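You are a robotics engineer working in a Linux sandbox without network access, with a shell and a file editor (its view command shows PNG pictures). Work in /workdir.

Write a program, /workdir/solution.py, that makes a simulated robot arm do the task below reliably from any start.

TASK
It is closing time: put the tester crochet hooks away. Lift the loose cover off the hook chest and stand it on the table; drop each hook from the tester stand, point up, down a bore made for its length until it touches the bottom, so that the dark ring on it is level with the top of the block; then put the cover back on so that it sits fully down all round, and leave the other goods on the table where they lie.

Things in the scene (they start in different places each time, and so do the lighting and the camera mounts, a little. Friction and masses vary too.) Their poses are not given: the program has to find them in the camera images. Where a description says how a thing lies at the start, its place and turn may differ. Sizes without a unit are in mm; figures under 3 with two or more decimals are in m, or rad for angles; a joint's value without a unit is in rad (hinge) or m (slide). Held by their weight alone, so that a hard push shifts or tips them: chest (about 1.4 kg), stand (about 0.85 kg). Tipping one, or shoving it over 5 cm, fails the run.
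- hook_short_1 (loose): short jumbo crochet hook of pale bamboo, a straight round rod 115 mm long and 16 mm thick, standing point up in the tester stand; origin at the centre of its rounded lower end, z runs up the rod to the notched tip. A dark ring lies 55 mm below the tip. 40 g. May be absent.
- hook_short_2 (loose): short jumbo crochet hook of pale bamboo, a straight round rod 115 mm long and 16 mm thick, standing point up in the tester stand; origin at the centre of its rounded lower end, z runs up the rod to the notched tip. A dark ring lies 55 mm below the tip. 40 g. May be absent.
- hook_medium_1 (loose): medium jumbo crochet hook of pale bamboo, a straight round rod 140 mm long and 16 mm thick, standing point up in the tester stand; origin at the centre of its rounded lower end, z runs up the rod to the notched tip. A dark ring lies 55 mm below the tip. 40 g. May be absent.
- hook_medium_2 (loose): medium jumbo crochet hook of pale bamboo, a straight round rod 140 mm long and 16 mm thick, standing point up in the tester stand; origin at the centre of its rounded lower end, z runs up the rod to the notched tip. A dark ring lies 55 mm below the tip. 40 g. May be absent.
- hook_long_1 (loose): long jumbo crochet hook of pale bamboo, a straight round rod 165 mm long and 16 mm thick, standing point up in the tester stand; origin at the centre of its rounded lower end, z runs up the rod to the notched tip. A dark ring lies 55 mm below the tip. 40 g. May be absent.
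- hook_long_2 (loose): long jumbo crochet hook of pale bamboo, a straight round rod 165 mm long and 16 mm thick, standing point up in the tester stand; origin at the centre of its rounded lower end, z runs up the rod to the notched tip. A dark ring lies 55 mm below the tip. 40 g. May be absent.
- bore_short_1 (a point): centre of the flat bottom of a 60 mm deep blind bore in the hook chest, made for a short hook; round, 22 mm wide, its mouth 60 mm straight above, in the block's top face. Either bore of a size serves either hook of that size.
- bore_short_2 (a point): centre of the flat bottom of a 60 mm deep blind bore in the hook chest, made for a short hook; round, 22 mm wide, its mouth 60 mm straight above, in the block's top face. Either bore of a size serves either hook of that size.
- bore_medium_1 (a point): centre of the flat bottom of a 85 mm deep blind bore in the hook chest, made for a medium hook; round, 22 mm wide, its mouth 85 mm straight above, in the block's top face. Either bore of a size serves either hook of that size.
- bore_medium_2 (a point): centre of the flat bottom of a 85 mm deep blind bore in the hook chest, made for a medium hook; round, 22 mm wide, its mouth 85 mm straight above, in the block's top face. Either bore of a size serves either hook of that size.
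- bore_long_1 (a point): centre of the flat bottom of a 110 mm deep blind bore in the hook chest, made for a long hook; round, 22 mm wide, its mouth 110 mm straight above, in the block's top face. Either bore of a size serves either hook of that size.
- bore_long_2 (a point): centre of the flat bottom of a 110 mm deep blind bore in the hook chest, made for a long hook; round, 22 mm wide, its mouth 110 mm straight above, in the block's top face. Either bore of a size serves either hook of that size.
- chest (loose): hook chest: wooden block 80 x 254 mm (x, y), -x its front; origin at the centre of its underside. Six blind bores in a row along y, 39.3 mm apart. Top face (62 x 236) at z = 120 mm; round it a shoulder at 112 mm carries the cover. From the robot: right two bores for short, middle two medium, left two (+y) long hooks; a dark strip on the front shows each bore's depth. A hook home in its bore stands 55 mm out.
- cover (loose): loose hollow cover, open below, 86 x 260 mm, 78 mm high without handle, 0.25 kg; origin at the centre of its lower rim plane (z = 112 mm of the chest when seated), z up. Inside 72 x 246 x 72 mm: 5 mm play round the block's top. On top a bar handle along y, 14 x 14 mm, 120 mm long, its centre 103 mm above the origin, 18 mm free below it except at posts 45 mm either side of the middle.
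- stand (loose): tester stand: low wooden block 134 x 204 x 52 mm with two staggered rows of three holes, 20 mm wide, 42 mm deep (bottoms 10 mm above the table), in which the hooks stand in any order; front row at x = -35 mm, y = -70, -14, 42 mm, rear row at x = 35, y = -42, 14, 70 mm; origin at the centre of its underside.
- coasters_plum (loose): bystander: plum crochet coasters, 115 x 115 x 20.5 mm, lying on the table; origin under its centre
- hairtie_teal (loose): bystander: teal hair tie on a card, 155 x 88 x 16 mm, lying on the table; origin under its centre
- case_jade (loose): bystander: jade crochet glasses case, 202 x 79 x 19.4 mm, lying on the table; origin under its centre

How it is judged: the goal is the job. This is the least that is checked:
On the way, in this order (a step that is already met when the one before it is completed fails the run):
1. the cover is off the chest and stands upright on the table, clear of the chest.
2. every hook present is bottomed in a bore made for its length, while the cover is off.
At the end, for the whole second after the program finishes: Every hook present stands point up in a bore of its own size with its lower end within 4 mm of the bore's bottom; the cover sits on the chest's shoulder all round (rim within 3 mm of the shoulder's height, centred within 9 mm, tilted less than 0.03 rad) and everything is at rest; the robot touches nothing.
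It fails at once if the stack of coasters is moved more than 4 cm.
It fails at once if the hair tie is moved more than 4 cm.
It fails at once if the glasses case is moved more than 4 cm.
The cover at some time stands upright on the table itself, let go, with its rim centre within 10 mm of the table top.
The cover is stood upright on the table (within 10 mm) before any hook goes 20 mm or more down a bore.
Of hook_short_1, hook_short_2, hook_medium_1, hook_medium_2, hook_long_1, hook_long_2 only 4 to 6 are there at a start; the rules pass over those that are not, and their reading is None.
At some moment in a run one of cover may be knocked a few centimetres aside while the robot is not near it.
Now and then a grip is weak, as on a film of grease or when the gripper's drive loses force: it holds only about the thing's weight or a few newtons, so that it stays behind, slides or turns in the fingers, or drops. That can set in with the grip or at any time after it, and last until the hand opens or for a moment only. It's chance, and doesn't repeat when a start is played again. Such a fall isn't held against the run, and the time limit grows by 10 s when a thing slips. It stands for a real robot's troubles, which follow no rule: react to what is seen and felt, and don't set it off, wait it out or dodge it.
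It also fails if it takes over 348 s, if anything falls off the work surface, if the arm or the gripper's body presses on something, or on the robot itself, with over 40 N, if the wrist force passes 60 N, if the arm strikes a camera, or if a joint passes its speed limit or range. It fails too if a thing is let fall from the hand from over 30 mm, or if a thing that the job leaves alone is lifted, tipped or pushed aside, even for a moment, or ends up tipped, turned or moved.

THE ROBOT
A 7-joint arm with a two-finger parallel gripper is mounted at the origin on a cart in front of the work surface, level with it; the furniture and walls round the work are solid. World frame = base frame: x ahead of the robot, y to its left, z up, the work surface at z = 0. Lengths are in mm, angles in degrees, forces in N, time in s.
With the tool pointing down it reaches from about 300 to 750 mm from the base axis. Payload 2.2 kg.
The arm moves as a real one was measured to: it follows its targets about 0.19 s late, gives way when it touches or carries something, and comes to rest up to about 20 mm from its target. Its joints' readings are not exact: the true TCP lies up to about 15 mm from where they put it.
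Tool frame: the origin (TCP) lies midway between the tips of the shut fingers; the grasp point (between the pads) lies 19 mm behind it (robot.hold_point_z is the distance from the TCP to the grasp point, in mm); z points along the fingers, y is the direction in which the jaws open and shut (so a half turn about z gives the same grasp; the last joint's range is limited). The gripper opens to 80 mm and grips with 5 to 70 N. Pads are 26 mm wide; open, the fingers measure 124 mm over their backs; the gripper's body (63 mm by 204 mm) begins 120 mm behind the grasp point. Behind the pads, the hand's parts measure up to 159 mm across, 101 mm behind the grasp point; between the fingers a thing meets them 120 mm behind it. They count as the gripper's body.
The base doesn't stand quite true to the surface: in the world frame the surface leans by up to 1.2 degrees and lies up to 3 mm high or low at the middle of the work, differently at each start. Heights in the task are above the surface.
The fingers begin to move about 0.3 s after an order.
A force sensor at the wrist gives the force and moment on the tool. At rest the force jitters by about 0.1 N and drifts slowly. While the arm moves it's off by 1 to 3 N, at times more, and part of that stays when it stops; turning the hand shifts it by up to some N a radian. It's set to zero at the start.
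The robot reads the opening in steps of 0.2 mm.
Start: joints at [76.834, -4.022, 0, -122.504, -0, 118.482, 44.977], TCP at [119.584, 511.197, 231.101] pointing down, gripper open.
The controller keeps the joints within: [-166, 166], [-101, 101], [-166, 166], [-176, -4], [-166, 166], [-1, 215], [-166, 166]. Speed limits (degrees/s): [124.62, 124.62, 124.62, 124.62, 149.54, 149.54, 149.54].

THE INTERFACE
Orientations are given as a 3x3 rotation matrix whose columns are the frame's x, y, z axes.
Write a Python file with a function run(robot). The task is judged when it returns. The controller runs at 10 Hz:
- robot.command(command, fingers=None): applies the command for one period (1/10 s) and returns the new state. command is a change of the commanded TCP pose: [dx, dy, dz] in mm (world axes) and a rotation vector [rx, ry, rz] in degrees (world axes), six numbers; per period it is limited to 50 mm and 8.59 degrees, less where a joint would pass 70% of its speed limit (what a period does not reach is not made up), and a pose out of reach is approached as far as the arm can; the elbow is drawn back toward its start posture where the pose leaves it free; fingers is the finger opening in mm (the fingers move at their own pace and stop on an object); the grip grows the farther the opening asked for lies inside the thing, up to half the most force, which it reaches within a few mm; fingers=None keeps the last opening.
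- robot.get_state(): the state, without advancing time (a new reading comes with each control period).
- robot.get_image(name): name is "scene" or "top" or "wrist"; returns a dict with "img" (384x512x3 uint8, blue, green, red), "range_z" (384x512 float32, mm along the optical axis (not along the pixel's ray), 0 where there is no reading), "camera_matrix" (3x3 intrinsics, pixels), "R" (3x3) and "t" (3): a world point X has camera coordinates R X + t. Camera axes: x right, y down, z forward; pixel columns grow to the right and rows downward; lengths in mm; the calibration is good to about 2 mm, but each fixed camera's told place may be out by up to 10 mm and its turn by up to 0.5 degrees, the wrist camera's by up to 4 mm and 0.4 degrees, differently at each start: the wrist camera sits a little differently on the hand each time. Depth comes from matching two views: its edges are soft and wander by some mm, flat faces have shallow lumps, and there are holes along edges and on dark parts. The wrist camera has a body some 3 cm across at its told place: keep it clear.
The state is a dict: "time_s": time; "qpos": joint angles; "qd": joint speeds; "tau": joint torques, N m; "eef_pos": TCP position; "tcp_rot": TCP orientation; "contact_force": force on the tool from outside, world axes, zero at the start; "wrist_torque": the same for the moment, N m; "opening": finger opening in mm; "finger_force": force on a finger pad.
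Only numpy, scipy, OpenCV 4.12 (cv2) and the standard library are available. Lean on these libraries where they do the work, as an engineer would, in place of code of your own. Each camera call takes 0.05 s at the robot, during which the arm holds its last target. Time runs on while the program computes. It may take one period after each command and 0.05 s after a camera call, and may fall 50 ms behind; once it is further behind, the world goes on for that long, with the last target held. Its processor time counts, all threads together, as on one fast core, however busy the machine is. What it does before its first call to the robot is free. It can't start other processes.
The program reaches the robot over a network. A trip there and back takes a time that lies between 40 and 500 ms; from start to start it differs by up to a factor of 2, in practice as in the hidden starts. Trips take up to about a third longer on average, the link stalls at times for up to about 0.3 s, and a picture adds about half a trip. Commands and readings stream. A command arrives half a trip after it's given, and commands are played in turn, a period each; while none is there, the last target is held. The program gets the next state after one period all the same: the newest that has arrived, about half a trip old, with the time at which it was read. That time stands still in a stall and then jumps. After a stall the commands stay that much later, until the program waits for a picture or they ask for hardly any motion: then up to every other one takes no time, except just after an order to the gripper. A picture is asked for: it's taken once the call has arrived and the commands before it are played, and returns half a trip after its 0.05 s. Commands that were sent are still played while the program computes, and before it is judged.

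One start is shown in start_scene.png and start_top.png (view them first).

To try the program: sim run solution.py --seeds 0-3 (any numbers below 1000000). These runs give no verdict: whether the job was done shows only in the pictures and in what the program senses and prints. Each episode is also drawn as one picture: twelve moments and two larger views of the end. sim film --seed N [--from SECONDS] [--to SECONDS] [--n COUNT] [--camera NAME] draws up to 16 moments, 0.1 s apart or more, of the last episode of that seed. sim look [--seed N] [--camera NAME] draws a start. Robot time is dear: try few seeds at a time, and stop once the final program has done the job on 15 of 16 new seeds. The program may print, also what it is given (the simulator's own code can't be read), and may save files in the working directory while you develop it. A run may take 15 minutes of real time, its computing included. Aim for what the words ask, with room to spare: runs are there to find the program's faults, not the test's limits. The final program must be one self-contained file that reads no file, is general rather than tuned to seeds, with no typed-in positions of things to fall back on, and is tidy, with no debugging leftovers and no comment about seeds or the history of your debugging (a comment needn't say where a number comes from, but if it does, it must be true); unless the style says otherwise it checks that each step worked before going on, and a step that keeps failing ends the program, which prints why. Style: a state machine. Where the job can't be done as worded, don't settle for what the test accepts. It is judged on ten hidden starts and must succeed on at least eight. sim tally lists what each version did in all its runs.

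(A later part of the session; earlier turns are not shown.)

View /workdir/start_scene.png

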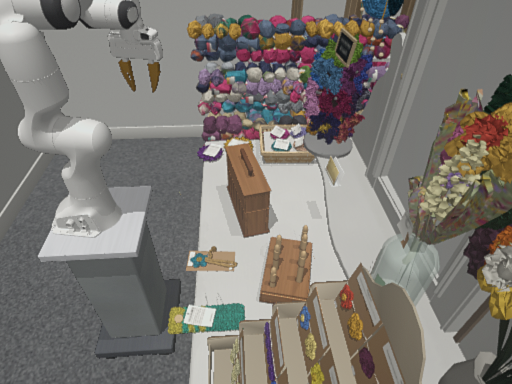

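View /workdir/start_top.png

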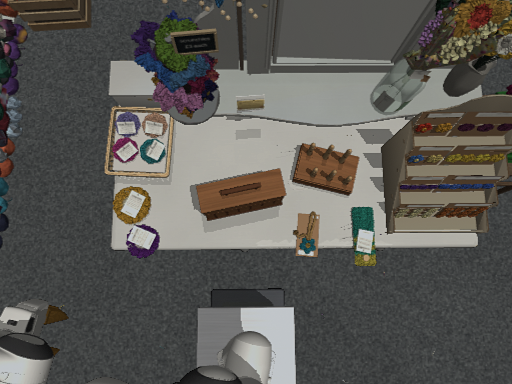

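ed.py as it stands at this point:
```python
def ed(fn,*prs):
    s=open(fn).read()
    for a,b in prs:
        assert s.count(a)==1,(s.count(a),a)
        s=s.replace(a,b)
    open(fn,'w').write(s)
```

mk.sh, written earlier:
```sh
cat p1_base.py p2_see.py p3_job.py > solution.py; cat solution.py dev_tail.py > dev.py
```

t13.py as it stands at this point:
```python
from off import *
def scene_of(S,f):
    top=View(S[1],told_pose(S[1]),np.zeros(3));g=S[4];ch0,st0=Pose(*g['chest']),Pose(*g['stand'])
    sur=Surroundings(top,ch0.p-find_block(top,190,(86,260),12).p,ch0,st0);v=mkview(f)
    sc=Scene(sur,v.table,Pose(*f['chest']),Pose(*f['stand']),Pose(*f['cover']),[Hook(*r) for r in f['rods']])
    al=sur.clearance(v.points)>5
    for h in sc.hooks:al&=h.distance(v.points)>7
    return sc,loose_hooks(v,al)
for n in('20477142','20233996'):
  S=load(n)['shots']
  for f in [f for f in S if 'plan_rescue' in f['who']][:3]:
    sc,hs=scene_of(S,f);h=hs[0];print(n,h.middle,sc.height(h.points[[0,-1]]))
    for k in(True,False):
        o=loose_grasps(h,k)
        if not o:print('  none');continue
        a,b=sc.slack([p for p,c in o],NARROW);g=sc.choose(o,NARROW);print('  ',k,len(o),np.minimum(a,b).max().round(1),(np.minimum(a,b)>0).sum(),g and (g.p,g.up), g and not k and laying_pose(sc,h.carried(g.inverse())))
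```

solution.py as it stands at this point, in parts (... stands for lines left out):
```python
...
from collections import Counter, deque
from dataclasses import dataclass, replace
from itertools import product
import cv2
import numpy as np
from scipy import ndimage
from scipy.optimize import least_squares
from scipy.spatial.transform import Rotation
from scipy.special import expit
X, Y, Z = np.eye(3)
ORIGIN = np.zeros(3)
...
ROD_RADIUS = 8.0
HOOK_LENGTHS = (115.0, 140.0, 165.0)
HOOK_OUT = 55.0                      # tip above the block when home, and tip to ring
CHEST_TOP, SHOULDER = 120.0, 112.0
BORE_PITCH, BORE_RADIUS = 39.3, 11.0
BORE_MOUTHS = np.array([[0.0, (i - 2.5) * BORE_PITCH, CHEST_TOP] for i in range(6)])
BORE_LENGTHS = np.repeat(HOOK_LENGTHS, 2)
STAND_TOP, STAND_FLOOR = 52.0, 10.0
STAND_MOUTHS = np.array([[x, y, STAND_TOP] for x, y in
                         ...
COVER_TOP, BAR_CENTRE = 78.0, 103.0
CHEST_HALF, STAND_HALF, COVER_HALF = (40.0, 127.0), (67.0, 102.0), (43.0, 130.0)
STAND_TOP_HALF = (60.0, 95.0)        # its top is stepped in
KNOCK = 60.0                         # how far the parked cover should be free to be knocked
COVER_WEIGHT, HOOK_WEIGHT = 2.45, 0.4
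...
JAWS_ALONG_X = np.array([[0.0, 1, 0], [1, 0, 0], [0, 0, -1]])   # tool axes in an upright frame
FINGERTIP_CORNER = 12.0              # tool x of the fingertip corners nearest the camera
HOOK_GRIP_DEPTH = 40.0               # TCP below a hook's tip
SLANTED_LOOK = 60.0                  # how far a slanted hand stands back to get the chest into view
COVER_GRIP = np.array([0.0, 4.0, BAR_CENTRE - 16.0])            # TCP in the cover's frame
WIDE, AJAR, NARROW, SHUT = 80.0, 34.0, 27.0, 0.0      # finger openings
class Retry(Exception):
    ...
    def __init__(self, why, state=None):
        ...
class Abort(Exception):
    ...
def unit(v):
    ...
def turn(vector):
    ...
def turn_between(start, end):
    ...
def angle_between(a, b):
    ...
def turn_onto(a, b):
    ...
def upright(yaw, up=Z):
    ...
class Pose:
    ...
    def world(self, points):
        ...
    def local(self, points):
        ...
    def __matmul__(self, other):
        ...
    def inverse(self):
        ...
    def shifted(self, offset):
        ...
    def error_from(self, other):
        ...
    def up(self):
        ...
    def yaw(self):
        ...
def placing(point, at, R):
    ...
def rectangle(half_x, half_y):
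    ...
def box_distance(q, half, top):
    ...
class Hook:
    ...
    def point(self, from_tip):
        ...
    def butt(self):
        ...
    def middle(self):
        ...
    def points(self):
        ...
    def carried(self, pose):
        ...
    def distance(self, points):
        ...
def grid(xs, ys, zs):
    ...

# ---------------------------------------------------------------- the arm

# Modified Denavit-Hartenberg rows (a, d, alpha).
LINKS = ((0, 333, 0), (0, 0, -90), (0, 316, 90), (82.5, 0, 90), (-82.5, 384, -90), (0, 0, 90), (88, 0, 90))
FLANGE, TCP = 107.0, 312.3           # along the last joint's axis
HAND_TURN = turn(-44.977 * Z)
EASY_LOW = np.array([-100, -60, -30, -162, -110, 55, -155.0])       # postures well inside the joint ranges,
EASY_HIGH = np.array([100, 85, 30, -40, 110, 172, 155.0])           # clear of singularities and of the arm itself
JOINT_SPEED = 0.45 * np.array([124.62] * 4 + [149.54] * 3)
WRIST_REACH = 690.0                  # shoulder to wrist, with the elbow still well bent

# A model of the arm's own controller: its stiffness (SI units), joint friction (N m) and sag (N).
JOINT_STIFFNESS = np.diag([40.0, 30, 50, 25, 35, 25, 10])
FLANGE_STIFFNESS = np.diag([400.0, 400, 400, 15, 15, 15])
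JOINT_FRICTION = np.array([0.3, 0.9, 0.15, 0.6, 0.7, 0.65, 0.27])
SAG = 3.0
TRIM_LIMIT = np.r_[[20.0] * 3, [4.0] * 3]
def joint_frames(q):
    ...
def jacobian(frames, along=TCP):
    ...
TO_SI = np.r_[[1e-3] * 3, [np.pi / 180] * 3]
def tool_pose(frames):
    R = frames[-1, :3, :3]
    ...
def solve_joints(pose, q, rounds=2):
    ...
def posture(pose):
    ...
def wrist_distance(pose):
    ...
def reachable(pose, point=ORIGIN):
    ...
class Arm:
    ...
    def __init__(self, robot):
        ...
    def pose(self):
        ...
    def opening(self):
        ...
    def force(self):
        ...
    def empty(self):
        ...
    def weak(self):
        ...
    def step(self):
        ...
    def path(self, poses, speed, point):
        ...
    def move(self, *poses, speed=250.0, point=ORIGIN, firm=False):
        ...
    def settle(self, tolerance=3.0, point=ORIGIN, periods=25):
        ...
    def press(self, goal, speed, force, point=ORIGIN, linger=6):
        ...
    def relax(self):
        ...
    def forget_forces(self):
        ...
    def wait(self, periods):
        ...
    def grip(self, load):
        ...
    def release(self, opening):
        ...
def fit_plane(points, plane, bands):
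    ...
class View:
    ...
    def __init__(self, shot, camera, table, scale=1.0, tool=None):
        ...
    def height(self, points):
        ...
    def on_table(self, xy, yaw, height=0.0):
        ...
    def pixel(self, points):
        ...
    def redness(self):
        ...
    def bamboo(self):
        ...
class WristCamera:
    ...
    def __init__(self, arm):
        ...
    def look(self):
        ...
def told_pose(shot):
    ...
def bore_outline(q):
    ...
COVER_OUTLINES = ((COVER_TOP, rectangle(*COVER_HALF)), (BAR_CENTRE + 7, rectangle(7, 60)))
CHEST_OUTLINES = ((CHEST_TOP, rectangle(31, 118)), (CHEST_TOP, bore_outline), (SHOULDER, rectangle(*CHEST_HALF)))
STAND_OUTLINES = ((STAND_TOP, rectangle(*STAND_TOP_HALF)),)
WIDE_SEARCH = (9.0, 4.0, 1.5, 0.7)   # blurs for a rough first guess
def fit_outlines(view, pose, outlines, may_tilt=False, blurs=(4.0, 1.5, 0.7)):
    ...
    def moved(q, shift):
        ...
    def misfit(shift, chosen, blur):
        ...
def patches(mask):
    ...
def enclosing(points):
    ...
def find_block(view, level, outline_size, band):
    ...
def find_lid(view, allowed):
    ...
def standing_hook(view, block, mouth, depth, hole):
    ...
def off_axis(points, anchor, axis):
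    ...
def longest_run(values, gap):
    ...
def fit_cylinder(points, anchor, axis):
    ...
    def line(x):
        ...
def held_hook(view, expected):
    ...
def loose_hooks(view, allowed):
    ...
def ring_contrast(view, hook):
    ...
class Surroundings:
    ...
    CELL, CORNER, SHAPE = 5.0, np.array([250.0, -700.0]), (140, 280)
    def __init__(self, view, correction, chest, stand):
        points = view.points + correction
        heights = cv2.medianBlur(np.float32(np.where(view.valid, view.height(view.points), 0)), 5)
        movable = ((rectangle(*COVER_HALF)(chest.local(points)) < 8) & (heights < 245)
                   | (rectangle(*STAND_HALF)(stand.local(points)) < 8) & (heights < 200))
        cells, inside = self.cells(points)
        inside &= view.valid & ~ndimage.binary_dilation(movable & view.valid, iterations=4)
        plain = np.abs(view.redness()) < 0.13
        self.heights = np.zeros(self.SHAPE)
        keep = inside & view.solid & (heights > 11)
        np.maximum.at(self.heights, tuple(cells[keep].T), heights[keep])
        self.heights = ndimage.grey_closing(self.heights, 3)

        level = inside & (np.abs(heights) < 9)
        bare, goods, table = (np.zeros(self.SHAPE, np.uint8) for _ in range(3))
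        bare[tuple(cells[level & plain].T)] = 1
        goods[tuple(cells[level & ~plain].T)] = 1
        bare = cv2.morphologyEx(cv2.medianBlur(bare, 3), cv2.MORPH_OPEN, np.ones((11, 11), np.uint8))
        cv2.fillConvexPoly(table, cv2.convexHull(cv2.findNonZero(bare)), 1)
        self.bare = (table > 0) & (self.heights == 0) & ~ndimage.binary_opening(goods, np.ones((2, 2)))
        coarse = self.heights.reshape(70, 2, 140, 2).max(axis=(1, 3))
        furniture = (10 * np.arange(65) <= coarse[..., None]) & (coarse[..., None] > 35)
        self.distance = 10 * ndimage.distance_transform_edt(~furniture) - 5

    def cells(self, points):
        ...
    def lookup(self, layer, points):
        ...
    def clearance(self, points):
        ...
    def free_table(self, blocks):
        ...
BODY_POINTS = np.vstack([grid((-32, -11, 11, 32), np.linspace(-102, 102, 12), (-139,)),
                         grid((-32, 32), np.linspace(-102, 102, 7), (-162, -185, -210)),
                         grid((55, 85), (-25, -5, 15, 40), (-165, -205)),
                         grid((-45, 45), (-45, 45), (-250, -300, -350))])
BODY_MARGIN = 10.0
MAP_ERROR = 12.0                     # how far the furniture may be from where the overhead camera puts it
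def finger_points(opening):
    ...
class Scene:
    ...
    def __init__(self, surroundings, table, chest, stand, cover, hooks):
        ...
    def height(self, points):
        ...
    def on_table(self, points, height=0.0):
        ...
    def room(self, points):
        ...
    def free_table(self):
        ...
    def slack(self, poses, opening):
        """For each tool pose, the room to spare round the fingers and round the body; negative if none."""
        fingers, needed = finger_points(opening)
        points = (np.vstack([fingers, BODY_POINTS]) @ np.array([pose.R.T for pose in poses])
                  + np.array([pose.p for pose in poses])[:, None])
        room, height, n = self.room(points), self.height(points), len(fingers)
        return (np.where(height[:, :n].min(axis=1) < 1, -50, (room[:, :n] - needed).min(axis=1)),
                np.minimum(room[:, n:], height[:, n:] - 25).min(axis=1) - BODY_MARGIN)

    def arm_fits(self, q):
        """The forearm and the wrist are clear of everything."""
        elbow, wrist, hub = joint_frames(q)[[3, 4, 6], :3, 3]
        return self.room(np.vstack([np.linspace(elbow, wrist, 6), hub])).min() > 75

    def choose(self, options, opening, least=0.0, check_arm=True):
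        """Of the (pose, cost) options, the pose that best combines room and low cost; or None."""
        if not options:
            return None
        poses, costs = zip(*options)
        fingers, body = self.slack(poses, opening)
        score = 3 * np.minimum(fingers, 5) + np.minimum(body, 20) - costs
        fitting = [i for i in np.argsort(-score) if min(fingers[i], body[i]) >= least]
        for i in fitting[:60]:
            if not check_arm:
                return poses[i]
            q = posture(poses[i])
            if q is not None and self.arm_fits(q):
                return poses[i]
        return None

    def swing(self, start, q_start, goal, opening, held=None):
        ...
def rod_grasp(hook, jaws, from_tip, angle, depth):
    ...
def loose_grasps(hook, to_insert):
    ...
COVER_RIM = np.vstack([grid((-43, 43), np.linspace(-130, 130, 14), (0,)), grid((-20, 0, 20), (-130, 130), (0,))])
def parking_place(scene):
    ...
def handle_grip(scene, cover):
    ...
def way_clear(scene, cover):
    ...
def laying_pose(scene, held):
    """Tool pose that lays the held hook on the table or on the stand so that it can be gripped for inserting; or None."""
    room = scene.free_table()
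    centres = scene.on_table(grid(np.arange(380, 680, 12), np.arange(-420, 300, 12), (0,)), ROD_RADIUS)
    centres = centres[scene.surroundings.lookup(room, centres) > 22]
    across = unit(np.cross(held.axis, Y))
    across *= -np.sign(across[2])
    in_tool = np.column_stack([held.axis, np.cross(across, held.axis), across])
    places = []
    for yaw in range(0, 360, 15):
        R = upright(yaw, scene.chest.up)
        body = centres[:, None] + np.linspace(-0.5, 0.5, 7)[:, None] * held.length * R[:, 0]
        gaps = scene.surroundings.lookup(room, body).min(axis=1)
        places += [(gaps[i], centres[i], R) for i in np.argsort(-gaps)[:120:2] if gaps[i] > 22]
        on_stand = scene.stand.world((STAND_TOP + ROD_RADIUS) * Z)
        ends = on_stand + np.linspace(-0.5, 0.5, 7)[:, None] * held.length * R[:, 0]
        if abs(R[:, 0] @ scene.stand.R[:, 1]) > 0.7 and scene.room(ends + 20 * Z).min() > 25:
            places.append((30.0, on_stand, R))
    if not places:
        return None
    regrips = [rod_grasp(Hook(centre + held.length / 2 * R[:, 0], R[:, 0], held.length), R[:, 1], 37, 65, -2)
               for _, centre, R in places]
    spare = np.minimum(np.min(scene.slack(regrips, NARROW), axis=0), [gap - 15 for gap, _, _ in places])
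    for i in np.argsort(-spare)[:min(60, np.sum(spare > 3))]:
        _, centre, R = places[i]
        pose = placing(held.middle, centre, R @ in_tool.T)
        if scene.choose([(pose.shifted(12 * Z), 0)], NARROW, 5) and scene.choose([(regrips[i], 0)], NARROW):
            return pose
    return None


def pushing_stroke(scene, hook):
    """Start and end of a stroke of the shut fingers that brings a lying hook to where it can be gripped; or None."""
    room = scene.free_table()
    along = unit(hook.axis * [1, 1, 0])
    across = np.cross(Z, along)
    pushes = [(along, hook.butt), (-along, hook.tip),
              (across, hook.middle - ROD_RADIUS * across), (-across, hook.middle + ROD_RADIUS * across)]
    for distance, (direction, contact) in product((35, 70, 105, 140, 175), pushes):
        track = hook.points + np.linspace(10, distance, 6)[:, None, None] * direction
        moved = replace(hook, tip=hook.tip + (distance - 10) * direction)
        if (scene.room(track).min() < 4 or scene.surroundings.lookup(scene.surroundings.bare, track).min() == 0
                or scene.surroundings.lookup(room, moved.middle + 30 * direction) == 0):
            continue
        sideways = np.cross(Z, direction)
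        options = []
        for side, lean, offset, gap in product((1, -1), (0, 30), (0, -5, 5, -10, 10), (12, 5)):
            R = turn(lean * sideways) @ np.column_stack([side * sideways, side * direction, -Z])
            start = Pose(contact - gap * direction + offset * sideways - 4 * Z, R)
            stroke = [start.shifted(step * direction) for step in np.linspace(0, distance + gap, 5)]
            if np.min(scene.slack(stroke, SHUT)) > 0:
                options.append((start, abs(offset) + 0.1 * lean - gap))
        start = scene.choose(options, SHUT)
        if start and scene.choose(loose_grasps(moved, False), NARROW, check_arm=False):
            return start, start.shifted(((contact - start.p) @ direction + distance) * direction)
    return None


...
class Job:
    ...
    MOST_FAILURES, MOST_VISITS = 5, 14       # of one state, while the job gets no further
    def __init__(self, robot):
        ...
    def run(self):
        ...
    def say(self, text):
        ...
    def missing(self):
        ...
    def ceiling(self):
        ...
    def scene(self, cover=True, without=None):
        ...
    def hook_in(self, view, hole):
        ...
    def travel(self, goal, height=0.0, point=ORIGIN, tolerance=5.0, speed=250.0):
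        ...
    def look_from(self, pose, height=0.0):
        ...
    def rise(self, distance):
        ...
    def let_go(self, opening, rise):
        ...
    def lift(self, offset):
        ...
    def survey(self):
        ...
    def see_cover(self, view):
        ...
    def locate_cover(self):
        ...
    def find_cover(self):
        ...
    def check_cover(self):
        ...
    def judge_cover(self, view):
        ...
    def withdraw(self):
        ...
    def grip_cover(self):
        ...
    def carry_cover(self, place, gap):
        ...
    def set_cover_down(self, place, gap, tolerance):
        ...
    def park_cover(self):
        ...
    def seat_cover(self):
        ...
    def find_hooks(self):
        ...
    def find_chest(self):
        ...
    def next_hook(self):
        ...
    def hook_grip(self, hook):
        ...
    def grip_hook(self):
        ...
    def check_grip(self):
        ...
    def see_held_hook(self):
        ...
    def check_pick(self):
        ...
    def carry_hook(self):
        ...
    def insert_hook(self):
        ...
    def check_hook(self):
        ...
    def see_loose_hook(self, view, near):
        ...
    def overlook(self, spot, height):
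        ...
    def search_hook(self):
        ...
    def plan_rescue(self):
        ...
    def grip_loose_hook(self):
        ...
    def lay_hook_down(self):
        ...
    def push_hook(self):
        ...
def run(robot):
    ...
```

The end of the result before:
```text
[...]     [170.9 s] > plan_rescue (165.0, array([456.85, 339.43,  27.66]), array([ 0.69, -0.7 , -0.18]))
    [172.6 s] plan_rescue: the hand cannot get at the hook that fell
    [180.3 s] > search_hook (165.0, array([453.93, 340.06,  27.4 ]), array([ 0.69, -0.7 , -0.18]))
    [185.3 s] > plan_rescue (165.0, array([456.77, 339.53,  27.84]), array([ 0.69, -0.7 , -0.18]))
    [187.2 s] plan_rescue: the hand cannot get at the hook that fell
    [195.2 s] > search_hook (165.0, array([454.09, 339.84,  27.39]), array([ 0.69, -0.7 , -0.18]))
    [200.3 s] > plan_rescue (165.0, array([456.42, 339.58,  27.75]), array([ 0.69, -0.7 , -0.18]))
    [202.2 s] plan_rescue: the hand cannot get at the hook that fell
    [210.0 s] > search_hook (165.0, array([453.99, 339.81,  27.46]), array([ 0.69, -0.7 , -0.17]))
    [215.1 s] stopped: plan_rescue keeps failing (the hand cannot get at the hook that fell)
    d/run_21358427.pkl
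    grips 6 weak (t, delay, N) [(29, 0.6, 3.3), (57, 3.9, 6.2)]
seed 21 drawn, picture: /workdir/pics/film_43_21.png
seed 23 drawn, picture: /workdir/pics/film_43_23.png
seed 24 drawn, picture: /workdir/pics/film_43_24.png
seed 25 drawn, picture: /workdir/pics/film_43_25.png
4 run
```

```bash
cd /workdir; sed -i "s/for n in('20477142','20233996'):/for n in('21576301','21358427'):/; s/\[:3\]:/[1:6]:/" t13.py; cat >> t13.py <<'E'
        if not k and g is None:
            ok=[p for (p,c),x,y in zip(o,a,b) if min(x,y)>0];print('     postures',sum(posture(p) is not None for p in ok[::4]),len(ok[::4]))
S=load('21576301')['shots'];f=[f for f in S if 'plan_rescue' in f['who']][3];sc,hs=scene_of(S,f);c=sc.stand.world(60*Z)
for yaw in range(0,360,30):
    R=upright(yaw,sc.chest.up);g=rod_grasp(Hook(c+82*R[:,0],R[:,0],165),R[:,1],37,65,-2);print(yaw,np.ravel(sc.slack([g],NARROW)),posture(g))
E
python3 t13.py
```

```text
21576301 [511.48 134.59  13.83] [7.56 7.79]
   True 80 12.8 17 None None
   False 480 19.9 17 None None
     postures 0 5
21576301 [511.31 168.46  13.7 ] [7.54 7.72]
   True 80 31.6 20 None None
   False 480 38.4 44 None None
     postures 0 11
21576301 [510.53 203.14  13.45] [7.61 7.81]
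   True 80 39.5 22 None None
   False 480 40.9 91 None None
     postures 3 23
21576301 [508.04 234.53  13.14] [7.69 7.74]
   True 96 12.2 16 None None
   False 480 41.2 129 None None
     postures 6 33
21576301 [511.13 218.2   12.73] [7.68 7.58]
   True 96 27.7 22 None None
   False 480 38.8 107 None None
     postures 4 27
21358427 [454.07 339.89  27.53] [ 8.83 35.25]
   True 64 -1.9 0 None None
   False 480 136.5 400 (array([451.92, 342.06,  12.37]), array([ 0.06, -0.06, -1.  ])) None
21358427 [454.17 339.9   27.34] [ 8.77 35.42]
   True 64 -1.6 0 None None
   False 480 136.6 400 (array([452.01, 342.09,  12.19]), array([ 0.06, -0.06, -1.  ])) None
21358427 [454.11 339.88  27.35] [ 8.82 35.38]
   True 64 -1.7 0 None None
   False 480 136.6 400 (array([451.95, 342.05,  12.2 ]), array([ 0.06, -0.06, -1.  ])) None
21358427 [454.08 339.85  27.39] [ 8.83 35.37]
   True 64 -1.6 0 None None
   False 480 136.6 400 (array([451.91, 342.02,  12.24]), array([ 0.06, -0.06, -1.  ])) None
21358427 [454.   339.8   27.46] [ 8.98 35.28]
   True 64 -1.8 0 None None
   False 480 136.4 400 (array([451.86, 341.97,  12.31]), array([ 0.06, -0.06, -1.  ])) None
0 [ 3.89 25.86] None
30 [ 4.49 23.54] None
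60 [ 4.69 25.46] None
90 [ 4.24 72.4 ] [ -17.93   19.51   -1.3  -120.91  -41.86  143.26  149.7 ]
120 [ 3.54 93.91] [ -25.38   13.12   -2.41 -134.05  -53.77  164.2   127.65]
150 [  2.79 109.37] None
180 [ 2.18 82.99] [ -34.95   13.13    2.4  -134.01   53.45  164.15  -37.75]
210 [ 1.87 28.84] [ -42.35   19.55    1.3  -120.79   41.56  143.18  -59.77]
240 [  1.86 -20.51] [ -44.3    30.76    0.68 -100.17   29.26  122.81  -76.98]
270 [  1.97 -14.33] [-41.81  44.78   0.31 -74.38  19.02 103.08 -93.9 ]
300 [ 2.44 -7.15] None
330 [  3.14 -22.8 ] None
```

```bash
cd /workdir; python3 - <<'E'
from ed import ed
ed('p25_plan.py',("least=0.0, check_arm=True):","least=0.0):"),
('''        fitting = [i for i in np.argsort(-score) if min(fingers[i], body[i]) >= least]
        for i in fitting[:60]:
            if not check_arm:
                return poses[i]
            q = posture(poses[i])
            if q is not None and self.arm_fits(q):
                return poses[i]
''','''        refused = Counter()
        for i in np.argsort(-score):
            orientation = poses[i].R.tobytes()
            if min(fingers[i], body[i]) >= least and refused[orientation] < 3:
                q = posture(poses[i])
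                if q is not None and self.arm_fits(q):
                    return poses[i]
                refused[orientation] += 1
'''),(", NARROW, check_arm=False)",", NARROW)"),
("        return (np.where(height[:, :n].min(axis=1) < 1, -50,","        above = height[:, :n] - self.surroundings.lookup(self.surroundings.low_goods, points[:, :n])\n        return (np.where(above.min(axis=1) < 1, -50,"),
("R[:, 1], 37, 65, -2)","R[:, 1], 37, 65, -6)"))
ed('p2_see.py',("        coarse = self.heights","        self.low_goods = np.clip(self.heights - 3, 0, 35)\n        coarse = self.heights"))
ed('p1_base.py',("55, -155.0])","55, -160.0])"),("172, 155.0])","172, 160.0])"))
E
sh mk.sh; python3 t13.py | head -28 | cut -c1-130; python3 t9.py; python3 -m pyflakes solution.py 2>/dev/null; awk 'length>120{print FILENAME":"FNR": "length}' solution.py; wc -l solution.py; sed -n '/^class Arm/,/^class View/p' solution.py; sed -n '/---- states: the layout/,$p' solution.py | head -290
```

```text
21576301 [511.48 134.59  13.83] [7.56 7.79]
   True 80 12.8 17 None None
   False 480 19.9 17 (array([511.29, 202.07,  12.39]), array([ 0.  , -0.02, -1.  ])) Pose(p=array([ 620.28, -155.74,   22.77]), R=
       [ 0.71, -0.71, -0.02],
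       [ 0.01,  0.04, -1.  ]]))
21576301 [511.31 168.46  13.7 ] [7.54 7.72]
   True 80 31.6 20 None None
   False 480 38.4 44 (array([509.28, 235.8 ,   6.37]), array([ 0.  , -0.02, -1.  ])) Pose(p=array([ 530.99, -149.62,   14.27]), R=
       [ 0.26, -0.97, -0.02],
       [ 0.02,  0.03, -1.  ]]))
21576301 [510.53 203.14  13.45] [7.61 7.81]
   True 80 39.5 22 None None
   False 480 40.9 91 (array([508.07, 246.45,   6.63]), array([ 0.  , -0.02, -1.  ])) Pose(p=array([ 554.16, -143.38,   14.54]), R=
       [ 0.26, -0.97, -0.02],
       [ 0.02,  0.02, -1.  ]]))
21576301 [508.04 234.53  13.14] [7.69 7.74]
   True 96 12.2 16 None None
   False 480 41.2 120 (array([507.63, 241.92,   7.02]), array([ 0.  , -0.02, -1.  ])) Pose(p=array([ 588.93, -134.04,   15.1 ]), R
       [ 0.26, -0.97, -0.02],
       [ 0.02,  0.02, -1.  ]]))
21576301 [511.13 218.2   12.73] [7.68 7.58]
   True 96 27.7 22 None None
   False 480 38.8 107 (array([509.38, 274.15,   9.84]), array([-0.01,  0.24, -0.97])) Pose(p=array([ 526.52, -138.13,   17.48]), R
       [ 0.93,  0.26, -0.26],
       [-0.28,  0.02, -0.96]]))
21358427 [454.07 339.89  27.53] [ 8.83 35.25]
   True 64 -50.0 0 None None
   False 480 136.5 128 (array([418.66, 375.64,  20.79]), array([ 0.06, -0.06, -1.  ])) Pose(p=array([415.87, 125.94,  -2.41]), R=a
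Counter({'stuck': 43, 'push': 29, 'lay': 18, 'direct': 5, 'nolay': 1}) Counter({'stuck': 1.6, 'push': 1.4, 'lay': 0.9, 'nolay': 0.4, 'direct': 0})
solution.py:570: 123
solution.py:910: 121
solution.py:958: 122
solution.py:1143: 126
solution.py:1282: 123
solution.py:1499: 124
1576 solution.py
class Arm:
    """Makes the TCP follow a reference pose in spite of the joints' friction and the arm's sag."""

    def __init__(self, robot):
        self.robot = robot
        self.state = robot.get_state()
        self.reference = self.commanded = self.pose
        self.trim = np.zeros(6)
        self.load = 0.0
        self.fingers = WIDE
        self.holding = False
        self.fresh = True
        self.speed = 0.0
        self.forces = deque([self.state["contact_force"]], maxlen=10)

    @property
    def pose(self):
        return Pose(self.state["eef_pos"], self.state["tcp_rot"])

    @property
    def opening(self):
        return self.state["opening"]

    @property
    def force(self):
        return np.mean(list(self.forces)[-3:], axis=0)

    @property
    def empty(self):
        """The fingers have closed on nothing."""
        return self.holding and self.opening < 7

    @property
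    def weak(self):
        """The fingers should be squeezing but hardly do."""
        return self.holding and self.state["finger_force"] < 15

    def step(self):
        """One period: command the reference plus the deflection that friction and weight will take away."""
        frames = joint_frames(self.state["qpos"])
        J, J_flange = jacobian(frames), jacobian(frames, FLANGE)
        lacking = np.degrees(np.linalg.pinv(J) @ (self.reference.error_from(self.pose) * TO_SI))
        torque = JOINT_FRICTION * np.clip(lacking / 0.2, -1, 1) + J[2] * (SAG + self.load)
        stiffness = JOINT_STIFFNESS + J_flange.T @ FLANGE_STIFFNESS @ J_flange
        offset = J @ np.linalg.solve(stiffness, torque) / TO_SI + self.trim
        target = Pose(self.reference.p + offset[:3], turn(offset[3:]) @ self.reference.R)
        change = target.error_from(self.commanded)
        change /= max(1.0, np.linalg.norm(change[:3]) / 45, np.linalg.norm(change[3:]) / 8)
        self.commanded = Pose(self.commanded.p + change[:3], turn(change[3:]) @ self.commanded.R)
        before, self.state = self.state, self.robot.command(change, self.fingers)
        elapsed = self.state["time_s"] - before["time_s"]
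        self.fresh = elapsed > 0.02
        if self.fresh:
            self.speed = np.linalg.norm(self.state["eef_pos"] - before["eef_pos"]) / elapsed
            self.forces.append(self.state["contact_force"])

    def path(self, poses, speed, point):
        """One reference pose a period through the given poses, with rounded corners."""
        knots, times, q = [self.reference], [0.0], self.state["qpos"]
        for goal in poses:
            start = knots[-1]
            a, b, rotation = start.world(point), goal.world(point), turn_between(start.R, goal.R)
            distance, angle = np.linalg.norm(b - a), np.linalg.norm(rotation)
            count = int(max(distance / 50, angle / 15)) + 1
            for share in np.arange(1, count + 1) / count:
                knots.append(placing(point, a + share * (b - a), turn(share * rotation) @ start.R))
                previous, q = q, solve_joints(knots[-1], q)
                times.append(times[-1] + max(distance / count / speed, angle / count / 55,
                                             np.max(np.abs(q - previous) / JOINT_SPEED), 1e-3))
        quats = Rotation.from_matrix([k.R for k in knots]).as_quat()
        for i in range(1, len(quats)):
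            quats[i] *= np.sign(quats[i] @ quats[i - 1])
        table = np.c_[[k.world(point) for k in knots], quats]
        window = 5 if speed > 100 else 3
        clock = np.arange(1, np.ceil(times[-1] * 10) + window) / 10
        rows = np.array([np.mean([np.interp(clock - lag / 10, times, column) for lag in range(window)], axis=0)
                         for column in table.T]).T
        return [placing(point, row[:3], R) for row, R in zip(rows, Rotation.from_quat(rows[:, 3:]).as_matrix())]

    def move(self, *poses, speed=250.0, point=ORIGIN, firm=False):
        """Go through the poses.  Stops short and returns False on a bump, if what is held is lost,
        or, with `firm`, as soon as the grip weakens."""
        rest = self.force
        for self.reference in self.path(poses, speed, point):
            self.step()
            force = self.state["contact_force"]
            bump = np.linalg.norm(force - self.forces[0]) > 9 or np.linalg.norm(force - rest) > 20
            if bump or self.empty or (firm and self.weak):
                self.relax()
                if bump:
                    self.reference = self.reference.shifted(10 * unit(force - rest))
                    self.wait(5)
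                self.forget_forces()
                return False
        return True

    def settle(self, tolerance=3.0, point=ORIGIN, periods=25):
        """Wait until the point of the tool is at rest on its reference, trimming what the model leaves."""
        rest = self.force
        for count in range(periods):
            self.step()
            error = self.reference.error_from(self.pose)
            miss = np.linalg.norm(self.reference.world(point) - self.pose.world(point))
            if self.empty:
                return
            if count < 2 or not self.fresh or self.speed > max(5.0, 2 * tolerance):
                continue
            if miss < tolerance and np.linalg.norm(error[3:]) < 0.5 * tolerance:
                return
            if count > 4 and np.linalg.norm(self.force - rest) < 3:
                self.trim = np.clip(self.trim + 0.2 * error, -TRIM_LIMIT, TRIM_LIMIT)

    def press(self, goal, speed, force, point=ORIGIN, linger=6):
        """Go straight to the goal until something pushes back with the force; True if it did."""
        rest = self.force
        direction = unit(goal.world(point) - self.reference.world(point))
        for self.reference in self.path([goal], speed, point) + [goal] * linger:
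            self.step()
            if (rest - self.state["contact_force"]) @ direction > force:
                self.relax()
                self.wait(3)
                self.forget_forces()
                return True
            if self.empty:
                break
        return False

    def relax(self):
        """Stop pushing: take the measured pose as the reference."""
        self.reference = self.pose

    def forget_forces(self):
        self.forces.extend([self.state["contact_force"]] * self.forces.maxlen)

    def wait(self, periods):
        for _ in range(periods):
            self.step()

    def grip(self, load):
        """Shut the fingers; True if they squeeze something as thick as a hook or the handle."""
        self.fingers, start = SHUT, self.opening
        for _ in range(30):
            before = self.opening
            self.step()
            if self.fresh and self.opening < start - 2 and abs(before - self.opening) < 0.3:
                break
        self.holding, self.load = True, load
        return 8 < self.opening < 19 and not self.weak

    def release(self, opening):
        self.fingers, self.load, self.holding = opening, 0.0, False
        for _ in range(30):
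            self.step()
            if self.opening > opening - 4:
                break
        self.forget_forces()


# ---------------------------------------------------------------- seeing

def fit_plane(points, plane, bands):
    """Refine z = a x + b y + c on the points within ever narrower bands of it."""
    rows = np.c_[points[:, :2], np.ones(len(points))]
    for band in bands:
        near = np.abs(rows @ plane - points[:, 2]) < band
        if near.sum() < 100:
            break
        plane = np.linalg.lstsq(rows[near], points[near, 2], rcond=None)[0]
    return plane


class View:
    # ---- states: the layout

    def survey(self):
        """Find chest and stand from above, then the chest exactly with the wrist camera."""
        arm, lid = self.arm, SHOULDER + COVER_TOP
        shot = self.robot.get_image("top")
        overhead = View(shot, told_pose(shot), np.zeros(3))
        chest = find_block(overhead, lid, 2 * np.array(COVER_HALF), 12)
        stand = find_block(overhead, STAND_TOP, 2 * np.array(STAND_TOP_HALF), 12)
        if chest is None or stand is None:
            raise Retry("chest or stand not seen from above")
        above, start = chest @ Pose((lid + 135) * Z, JAWS_ALONG_X), arm.reference
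        halfway = Pose(np.r_[(start.p[:2] + above.p[:2]) / 2, above.p[2]], turn(turn_between(start.R, above.R) / 2) @ start.R)
        arm.move(halfway, above)
        arm.settle(5)
        view = self.camera.look()
        rough = find_block(view, lid, 2 * np.array(COVER_HALF), 8) or view.on_table(chest.p, chest.yaw)
        self.cover = fit_outlines(view, rough.shifted(SHOULDER * view.up), COVER_OUTLINES, True, WIDE_SEARCH)
        if self.cover is None:
            arm.move(halfway, start)
            arm.settle(5)
            raise Retry("cover not seen from close by")
        self.camera.scale *= np.clip(lid / view.height(self.cover.world(COVER_TOP * Z)), 0.985, 1.015)
        self.chest = view.on_table(self.cover.world(-SHOULDER * Z), self.cover.yaw)
        correction = self.chest.p - chest.p
        self.stand = stand.shifted(correction)
        self.surroundings = Surroundings(overhead, correction, self.chest, self.stand)
        return self.grip_cover

    # ---- states: the cover

    def see_cover(self, view):
        """The cover's pose, or None; updates where it is believed to be from as much of it as shows."""
        allowed = (~view.fingers & (self.scene(cover=False).room(view.points) > 5)
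                   & (np.linalg.norm(view.points - self.cover.p, axis=-1) < 330))
        rough = find_lid(view, allowed)
        if rough is None:
            return None
        cover = fit_outlines(view, rough, COVER_OUTLINES, True, WIDE_SEARCH)
        self.cover = cover or rough
        return cover

    def locate_cover(self):
        self.arm.fingers = WIDE
        height = max(self.ceiling, self.cover.world(COVER_TOP * Z)[2] + 130, 235)
        view = self.look_from(Pose(np.r_[self.cover.p[:2], height], upright(self.cover.yaw) @ JAWS_ALONG_X), height)
        if self.see_cover(view) is None:
            raise Retry("cover not seen standing")
        return view

    def find_cover(self):
        return self.judge_cover(self.locate_cover())

    def check_cover(self):
        """Look at the cover that has just been let go."""
        self.arm.settle(4.0)
        view = self.camera.look()
        cover = fit_outlines(view, self.cover, COVER_OUTLINES, True)
        if cover is None:
            return self.find_cover
        self.cover = cover
        return self.judge_cover(view)

    def judge_cover(self, view):
        """The state that follows from where the cover is."""
        rim = self.cover.world(COVER_RIM)
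        if self.closing:
            off_level = np.abs(view.height(rim) - SHOULDER).max()
            off_centre = np.hypot(*self.chest.local(self.cover.p)[:2])
            if off_level < 3 and off_centre < 9 and angle_between(self.cover.up, view.up) < 1.0:
                self.say(f"done: {len(self.home)} hooks put away; the cover's rim is within {off_level:.1f} mm "
                         f"of the shoulder's height, {off_centre:.1f} mm off centre")
                return self.withdraw
        elif np.abs(view.height(rim)).max() < 5 and rectangle(*CHEST_HALF)(self.chest.local(rim)).min() > 8:
            return self.find_hooks
        return self.grip_cover

    def withdraw(self):
        self.rise(50)
        self.arm.wait(8)

    def grip_cover(self):
        arm, scene = self.arm, self.scene(cover=False)
        grip = handle_grip(scene, self.cover)
        if grip is None:
            raise Retry("no room for the hand at the cover", self.find_cover)
        arm.fingers = AJAR
        hover = self.cover @ grip.shifted(48 * Z)
        view = self.look_from(hover, max(self.ceiling, hover.p[2]))
        cover = fit_outlines(view, self.cover, COVER_OUTLINES, True)
        if cover is None:
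            raise Retry("cover has moved", self.find_cover)
        self.cover, grip = cover, cover @ grip
        arm.fingers = NARROW
        reached = arm.move(grip.shifted(36 * cover.up), grip, speed=60)
        if reached:
            arm.settle(1.5)
        if not (reached and arm.grip(COVER_WEIGHT)):
            self.let_go(NARROW, 110)
            raise Retry("no firm grip on the handle", self.find_cover)
        if not self.lift(28 * Z):
            raise Retry("cover slipped", self.find_cover)
        if view.height(cover.p) < 10:
            arm.move(arm.reference.shifted(way_clear(scene, cover)), speed=80)
        return self.seat_cover if self.closing else self.park_cover

    def carry_cover(self, place, gap):
        """Bring the cover to a gap above a place; returns its pose in the tool frame as seen there."""
        arm, held = self.arm, Pose(COVER_GRIP, JAWS_ALONG_X).inverse()
        askew = np.abs((arm.reference @ held).R[2, :2]) @ COVER_HALF
        height = self.chest.p[2] + CHEST_TOP + (HOOK_OUT if self.home else 0) + 25 + askew
        arrived = self.travel(place.shifted(gap * place.up) @ held.inverse(), height, held.p, 3.0, 200.0)
        view = self.camera.look()
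        self.cover = view.tool @ held
        cover = fit_outlines(view, self.cover, COVER_OUTLINES, True) or self.see_cover(view)
        if arm.empty:
            self.let_go(NARROW, 110)
            raise Retry("cover slipped", self.find_cover)
        if not arrived:
            self.rise(25)
            raise Retry("cover bumped into something")
        if cover is None:
            raise Retry("cover not seen in the hand")
        return view.tool.inverse() @ cover

    def set_cover_down(self, place, gap, tolerance):
        """Carry the cover to its place, lower it until it rests there, and let go."""
        arm, held = self.arm, self.carry_cover(place, gap)
        down = place @ held.inverse()
        if arm.move(down.shifted((gap - 5) * place.up), down.shifted(15 * place.up), speed=60, point=held.p):
            arm.settle(tolerance, held.p)
            arm.press(down.shifted(-16 * place.up), 18, COVER_WEIGHT + 2, held.p)
        self.cover = arm.pose @ held
        if place.local(self.cover.p)[2] > 20 and not arm.empty:
            self.rise(20)
            raise Retry("something is in the cover's way", self.park_cover)
        self.let_go(AJAR, 45)
        return self.check_cover

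    def park_cover(self):
        self.closing = False
        place = parking_place(self.scene(cover=False))
        if place is None:
            raise Abort("no room on the table for the cover")
        return self.set_cover_down(place, 25, 2.5)

    def seat_cover(self):
        """Put the cover on.  After two failures, set it aside and take a new look at the chest."""
        self.seatings += 1
        if self.seatings % 3 == 0:
            return self.park_cover
        return self.set_cover_down(self.chest.shifted(SHOULDER * self.chest.up), CHEST_TOP + HOOK_OUT + 25 - SHOULDER, 1.0)

    # ---- states: taking stock

    def find_hooks(self):
        """Look at the stand."""
        self.arm.fingers = WIDE
        above = self.stand @ Pose(np.array([-85, 0, 250]), upright(-90) @ JAWS_ALONG_X)
        view = self.look_from(above, self.ceiling)
        self.stand = find_block(view, STAND_TOP, 2 * np.array(STAND_TOP_HALF), 5) or self.stand
        stand = fit_outlines(view, self.stand, STAND_OUTLINES)
        if stand is None:
            raise Retry("stand not seen")
        self.stand = stand
        self.waiting = list(filter(None, (self.hook_in(view, ("stand", i)) for i in range(6))))
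        return self.find_chest

    def find_chest(self):
        """Look at the chest, from where the hand will hold the cover over it."""
        above = self.chest @ Pose(COVER_GRIP * Y + (305 if self.missing else 225) * Z, JAWS_ALONG_X)
        view = self.look_from(above, max(self.ceiling, 225))
        chest = fit_outlines(view, self.chest, CHEST_OUTLINES) or fit_outlines(view, self.chest, CHEST_OUTLINES,
                                                                               blurs=WIDE_SEARCH)
        if chest is None:
            self.chest = find_block(view, CHEST_TOP - 4, 2 * np.array(CHEST_HALF), 8) or self.chest
            raise Retry("chest not seen")
        self.chest = chest
        inside = list(filter(None, (self.hook_in(view, ("chest", i)) for i in range(6))))
        self.home = [hook for hook in inside if hook.length == BORE_LENGTHS[hook.hole[1]]]
        self.waiting += [hook for hook in inside if hook.length != BORE_LENGTHS[hook.hole[1]]]
        self.wanted |= Counter(hook.length for hook in self.waiting + self.home)
        if self.wanted.total() < 4 or max(self.wanted.values()) > 2:
            count, self.wanted = self.wanted.total(), Counter()
            raise Retry(f"the {count} hooks seen are not a possible set", self.find_hooks)
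        self.stock_is_fresh = True
        return self.next_hook

    def next_hook(self):
        """Long hooks go first: no taller one is then in the fingers' way, and none passes over a deeper bore."""
        fresh, self.stock_is_fresh = self.stock_is_fresh, False
        if self.missing and not (self.search_later and self.waiting):
            return self.search_hook if fresh else self.find_hooks
        if self.waiting:
            self.hook = max(self.waiting, key=lambda hook: (hook.hole[0] == "chest", hook.length,
                                                            -np.linalg.norm(hook.tip - self.chest.p)))
            return self.grip_hook
        if not fresh:
            return self.find_hooks
        self.closing = True
        return self.find_cover

    # ---- states: one hook

    def hook_grip(self, hook):
        """The best tool pose for gripping a standing hook by its tip."""
        options = [(Pose(hook.point(HOOK_GRIP_DEPTH), upright(self.chest.yaw + swing, hook.axis) @ JAWS_ALONG_X),
                    0.1 * abs(swing)) for swing in range(-105, 61, 15)]
        if hook.hole[0] == "chest":
            floor = self.chest.world(CHEST_TOP * Z)[2] + 6
            options = [(pose.shifted(max(floor - pose.p[2], 0) * hook.axis), cost) for pose, cost in options]
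        grip = self.scene(without=self.hook).choose(options, AJAR, least=-BODY_MARGIN)
        if grip is None:
            raise Retry("no room for the hand at the hook", self.find_hooks)
        return grip

    def grip_hook(self):
        arm = self.arm
        arm.fingers = AJAR
        grip = self.hook_grip(self.hook)
        view = self.look_from(grip.shifted((HOOK_GRIP_DEPTH + 28) * Z - 6 * grip.R[:, 0]), self.ceiling)
        if self.hook.hole[0] == "stand":
            self.stand = fit_outlines(view, self.stand, STAND_OUTLINES) or self.stand
        hook = self.hook_in(view, self.hook.hole)
        if hook is None or hook.length != self.hook.length:
            raise Retry("hook is not where it was", self.find_hooks)
        grip = Pose(hook.tip + (grip.p - self.hook.tip) @ self.hook.axis * hook.axis,
                    turn_onto(self.hook.axis, hook.axis) @ grip.R)
        reached = arm.move(grip.shifted((HOOK_GRIP_DEPTH + 12) * hook.axis), grip, speed=80)
        if reached:
            arm.settle(2.0)
        if not (reached and arm.grip(HOOK_WEIGHT)):
            self.let_go(AJAR, 60)
            raise Retry("no firm grip on the hook")
        self.lost_at = hook.tip
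        top = STAND_TOP if hook.hole[0] == "stand" else CHEST_TOP
        if not self.lift((top - view.height(hook.butt) + 12) * hook.axis):
            raise Retry("hook slipped")
        self.waiting = [other for other in self.waiting if other is not self.hook]
        self.held = hook.carried(grip.inverse())
        return self.check_pick

    def check_grip(self):
        if self.arm.empty:
            self.lost_at = self.arm.pose.p
            self.let_go(AJAR, 50)
            raise Retry("hook slipped", self.find_hooks)

    def see_held_hook(self):
        view = self.camera.look()
        held = held_hook(view, self.held)
        self.arm.wait(1 if held else 4)
        self.check_grip()
        if held is None:
            raise Retry("hook not seen in the hand")
        self.held = held
        return view

    def check_pick(self):
        """See that the hook has come along and how it sits in the fingers."""
        self.see_held_hook()
        return self.carry_hook

    def carry_hook(self):
        """Bring the hook upright over a free bore of its size."""
        taken = [hook.hole[1] for hook in self.home + self.waiting if hook.hole[0] == "chest"]
        free = [i for i in range(6) if BORE_LENGTHS[i] == self.held.length and i not in taken]
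        if not free:
            raise Abort("no free bore for the hook in hand")
        across = angle_between(self.held.axis, -Z)
        swings = range(-90, 46, 15) if across < 20 else range(-180, 180, 15)
        for self.bore in reversed(free):
            bottom = self.chest.world(BORE_MOUTHS[self.bore] - (self.held.length - HOOK_OUT - 4) * Z)
            options = [(placing(self.held.butt, bottom, upright(self.chest.yaw + swing, self.chest.up) @ JAWS_ALONG_X
                                @ turn_onto(self.held.axis, -Z)), 0.1 * abs(swing) * (across < 20))
                       for swing in swings]
            options = [(pose, cost) for pose, cost in options
                       if across < 20 or posture(pose.shifted((self.held.length - 25) * Z)) is not None]
            home = self.scene().choose(options, NARROW, least=-BODY_MARGIN / 2)
            if home is not None:
                break
        else:
            raise Retry("no room for the hand at the bore", self.lay_hook_down)
        over = home.shifted((self.held.length - HOOK_OUT + 24) * self.chest.up)
        height = max([hook.tip[2] + 22 for hook in self.waiting + self.home
                      if hook.hole[0] == "stand" or hook.hole[1] < self.bore] + [CHEST_TOP + 42])
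        if across > 35:
            over = over.shifted(-SLANTED_LOOK * unit(over.up * [1, 1, 0]))
        arrived = self.travel(over, height, self.held.butt, 3.0)
        self.check_grip()
```

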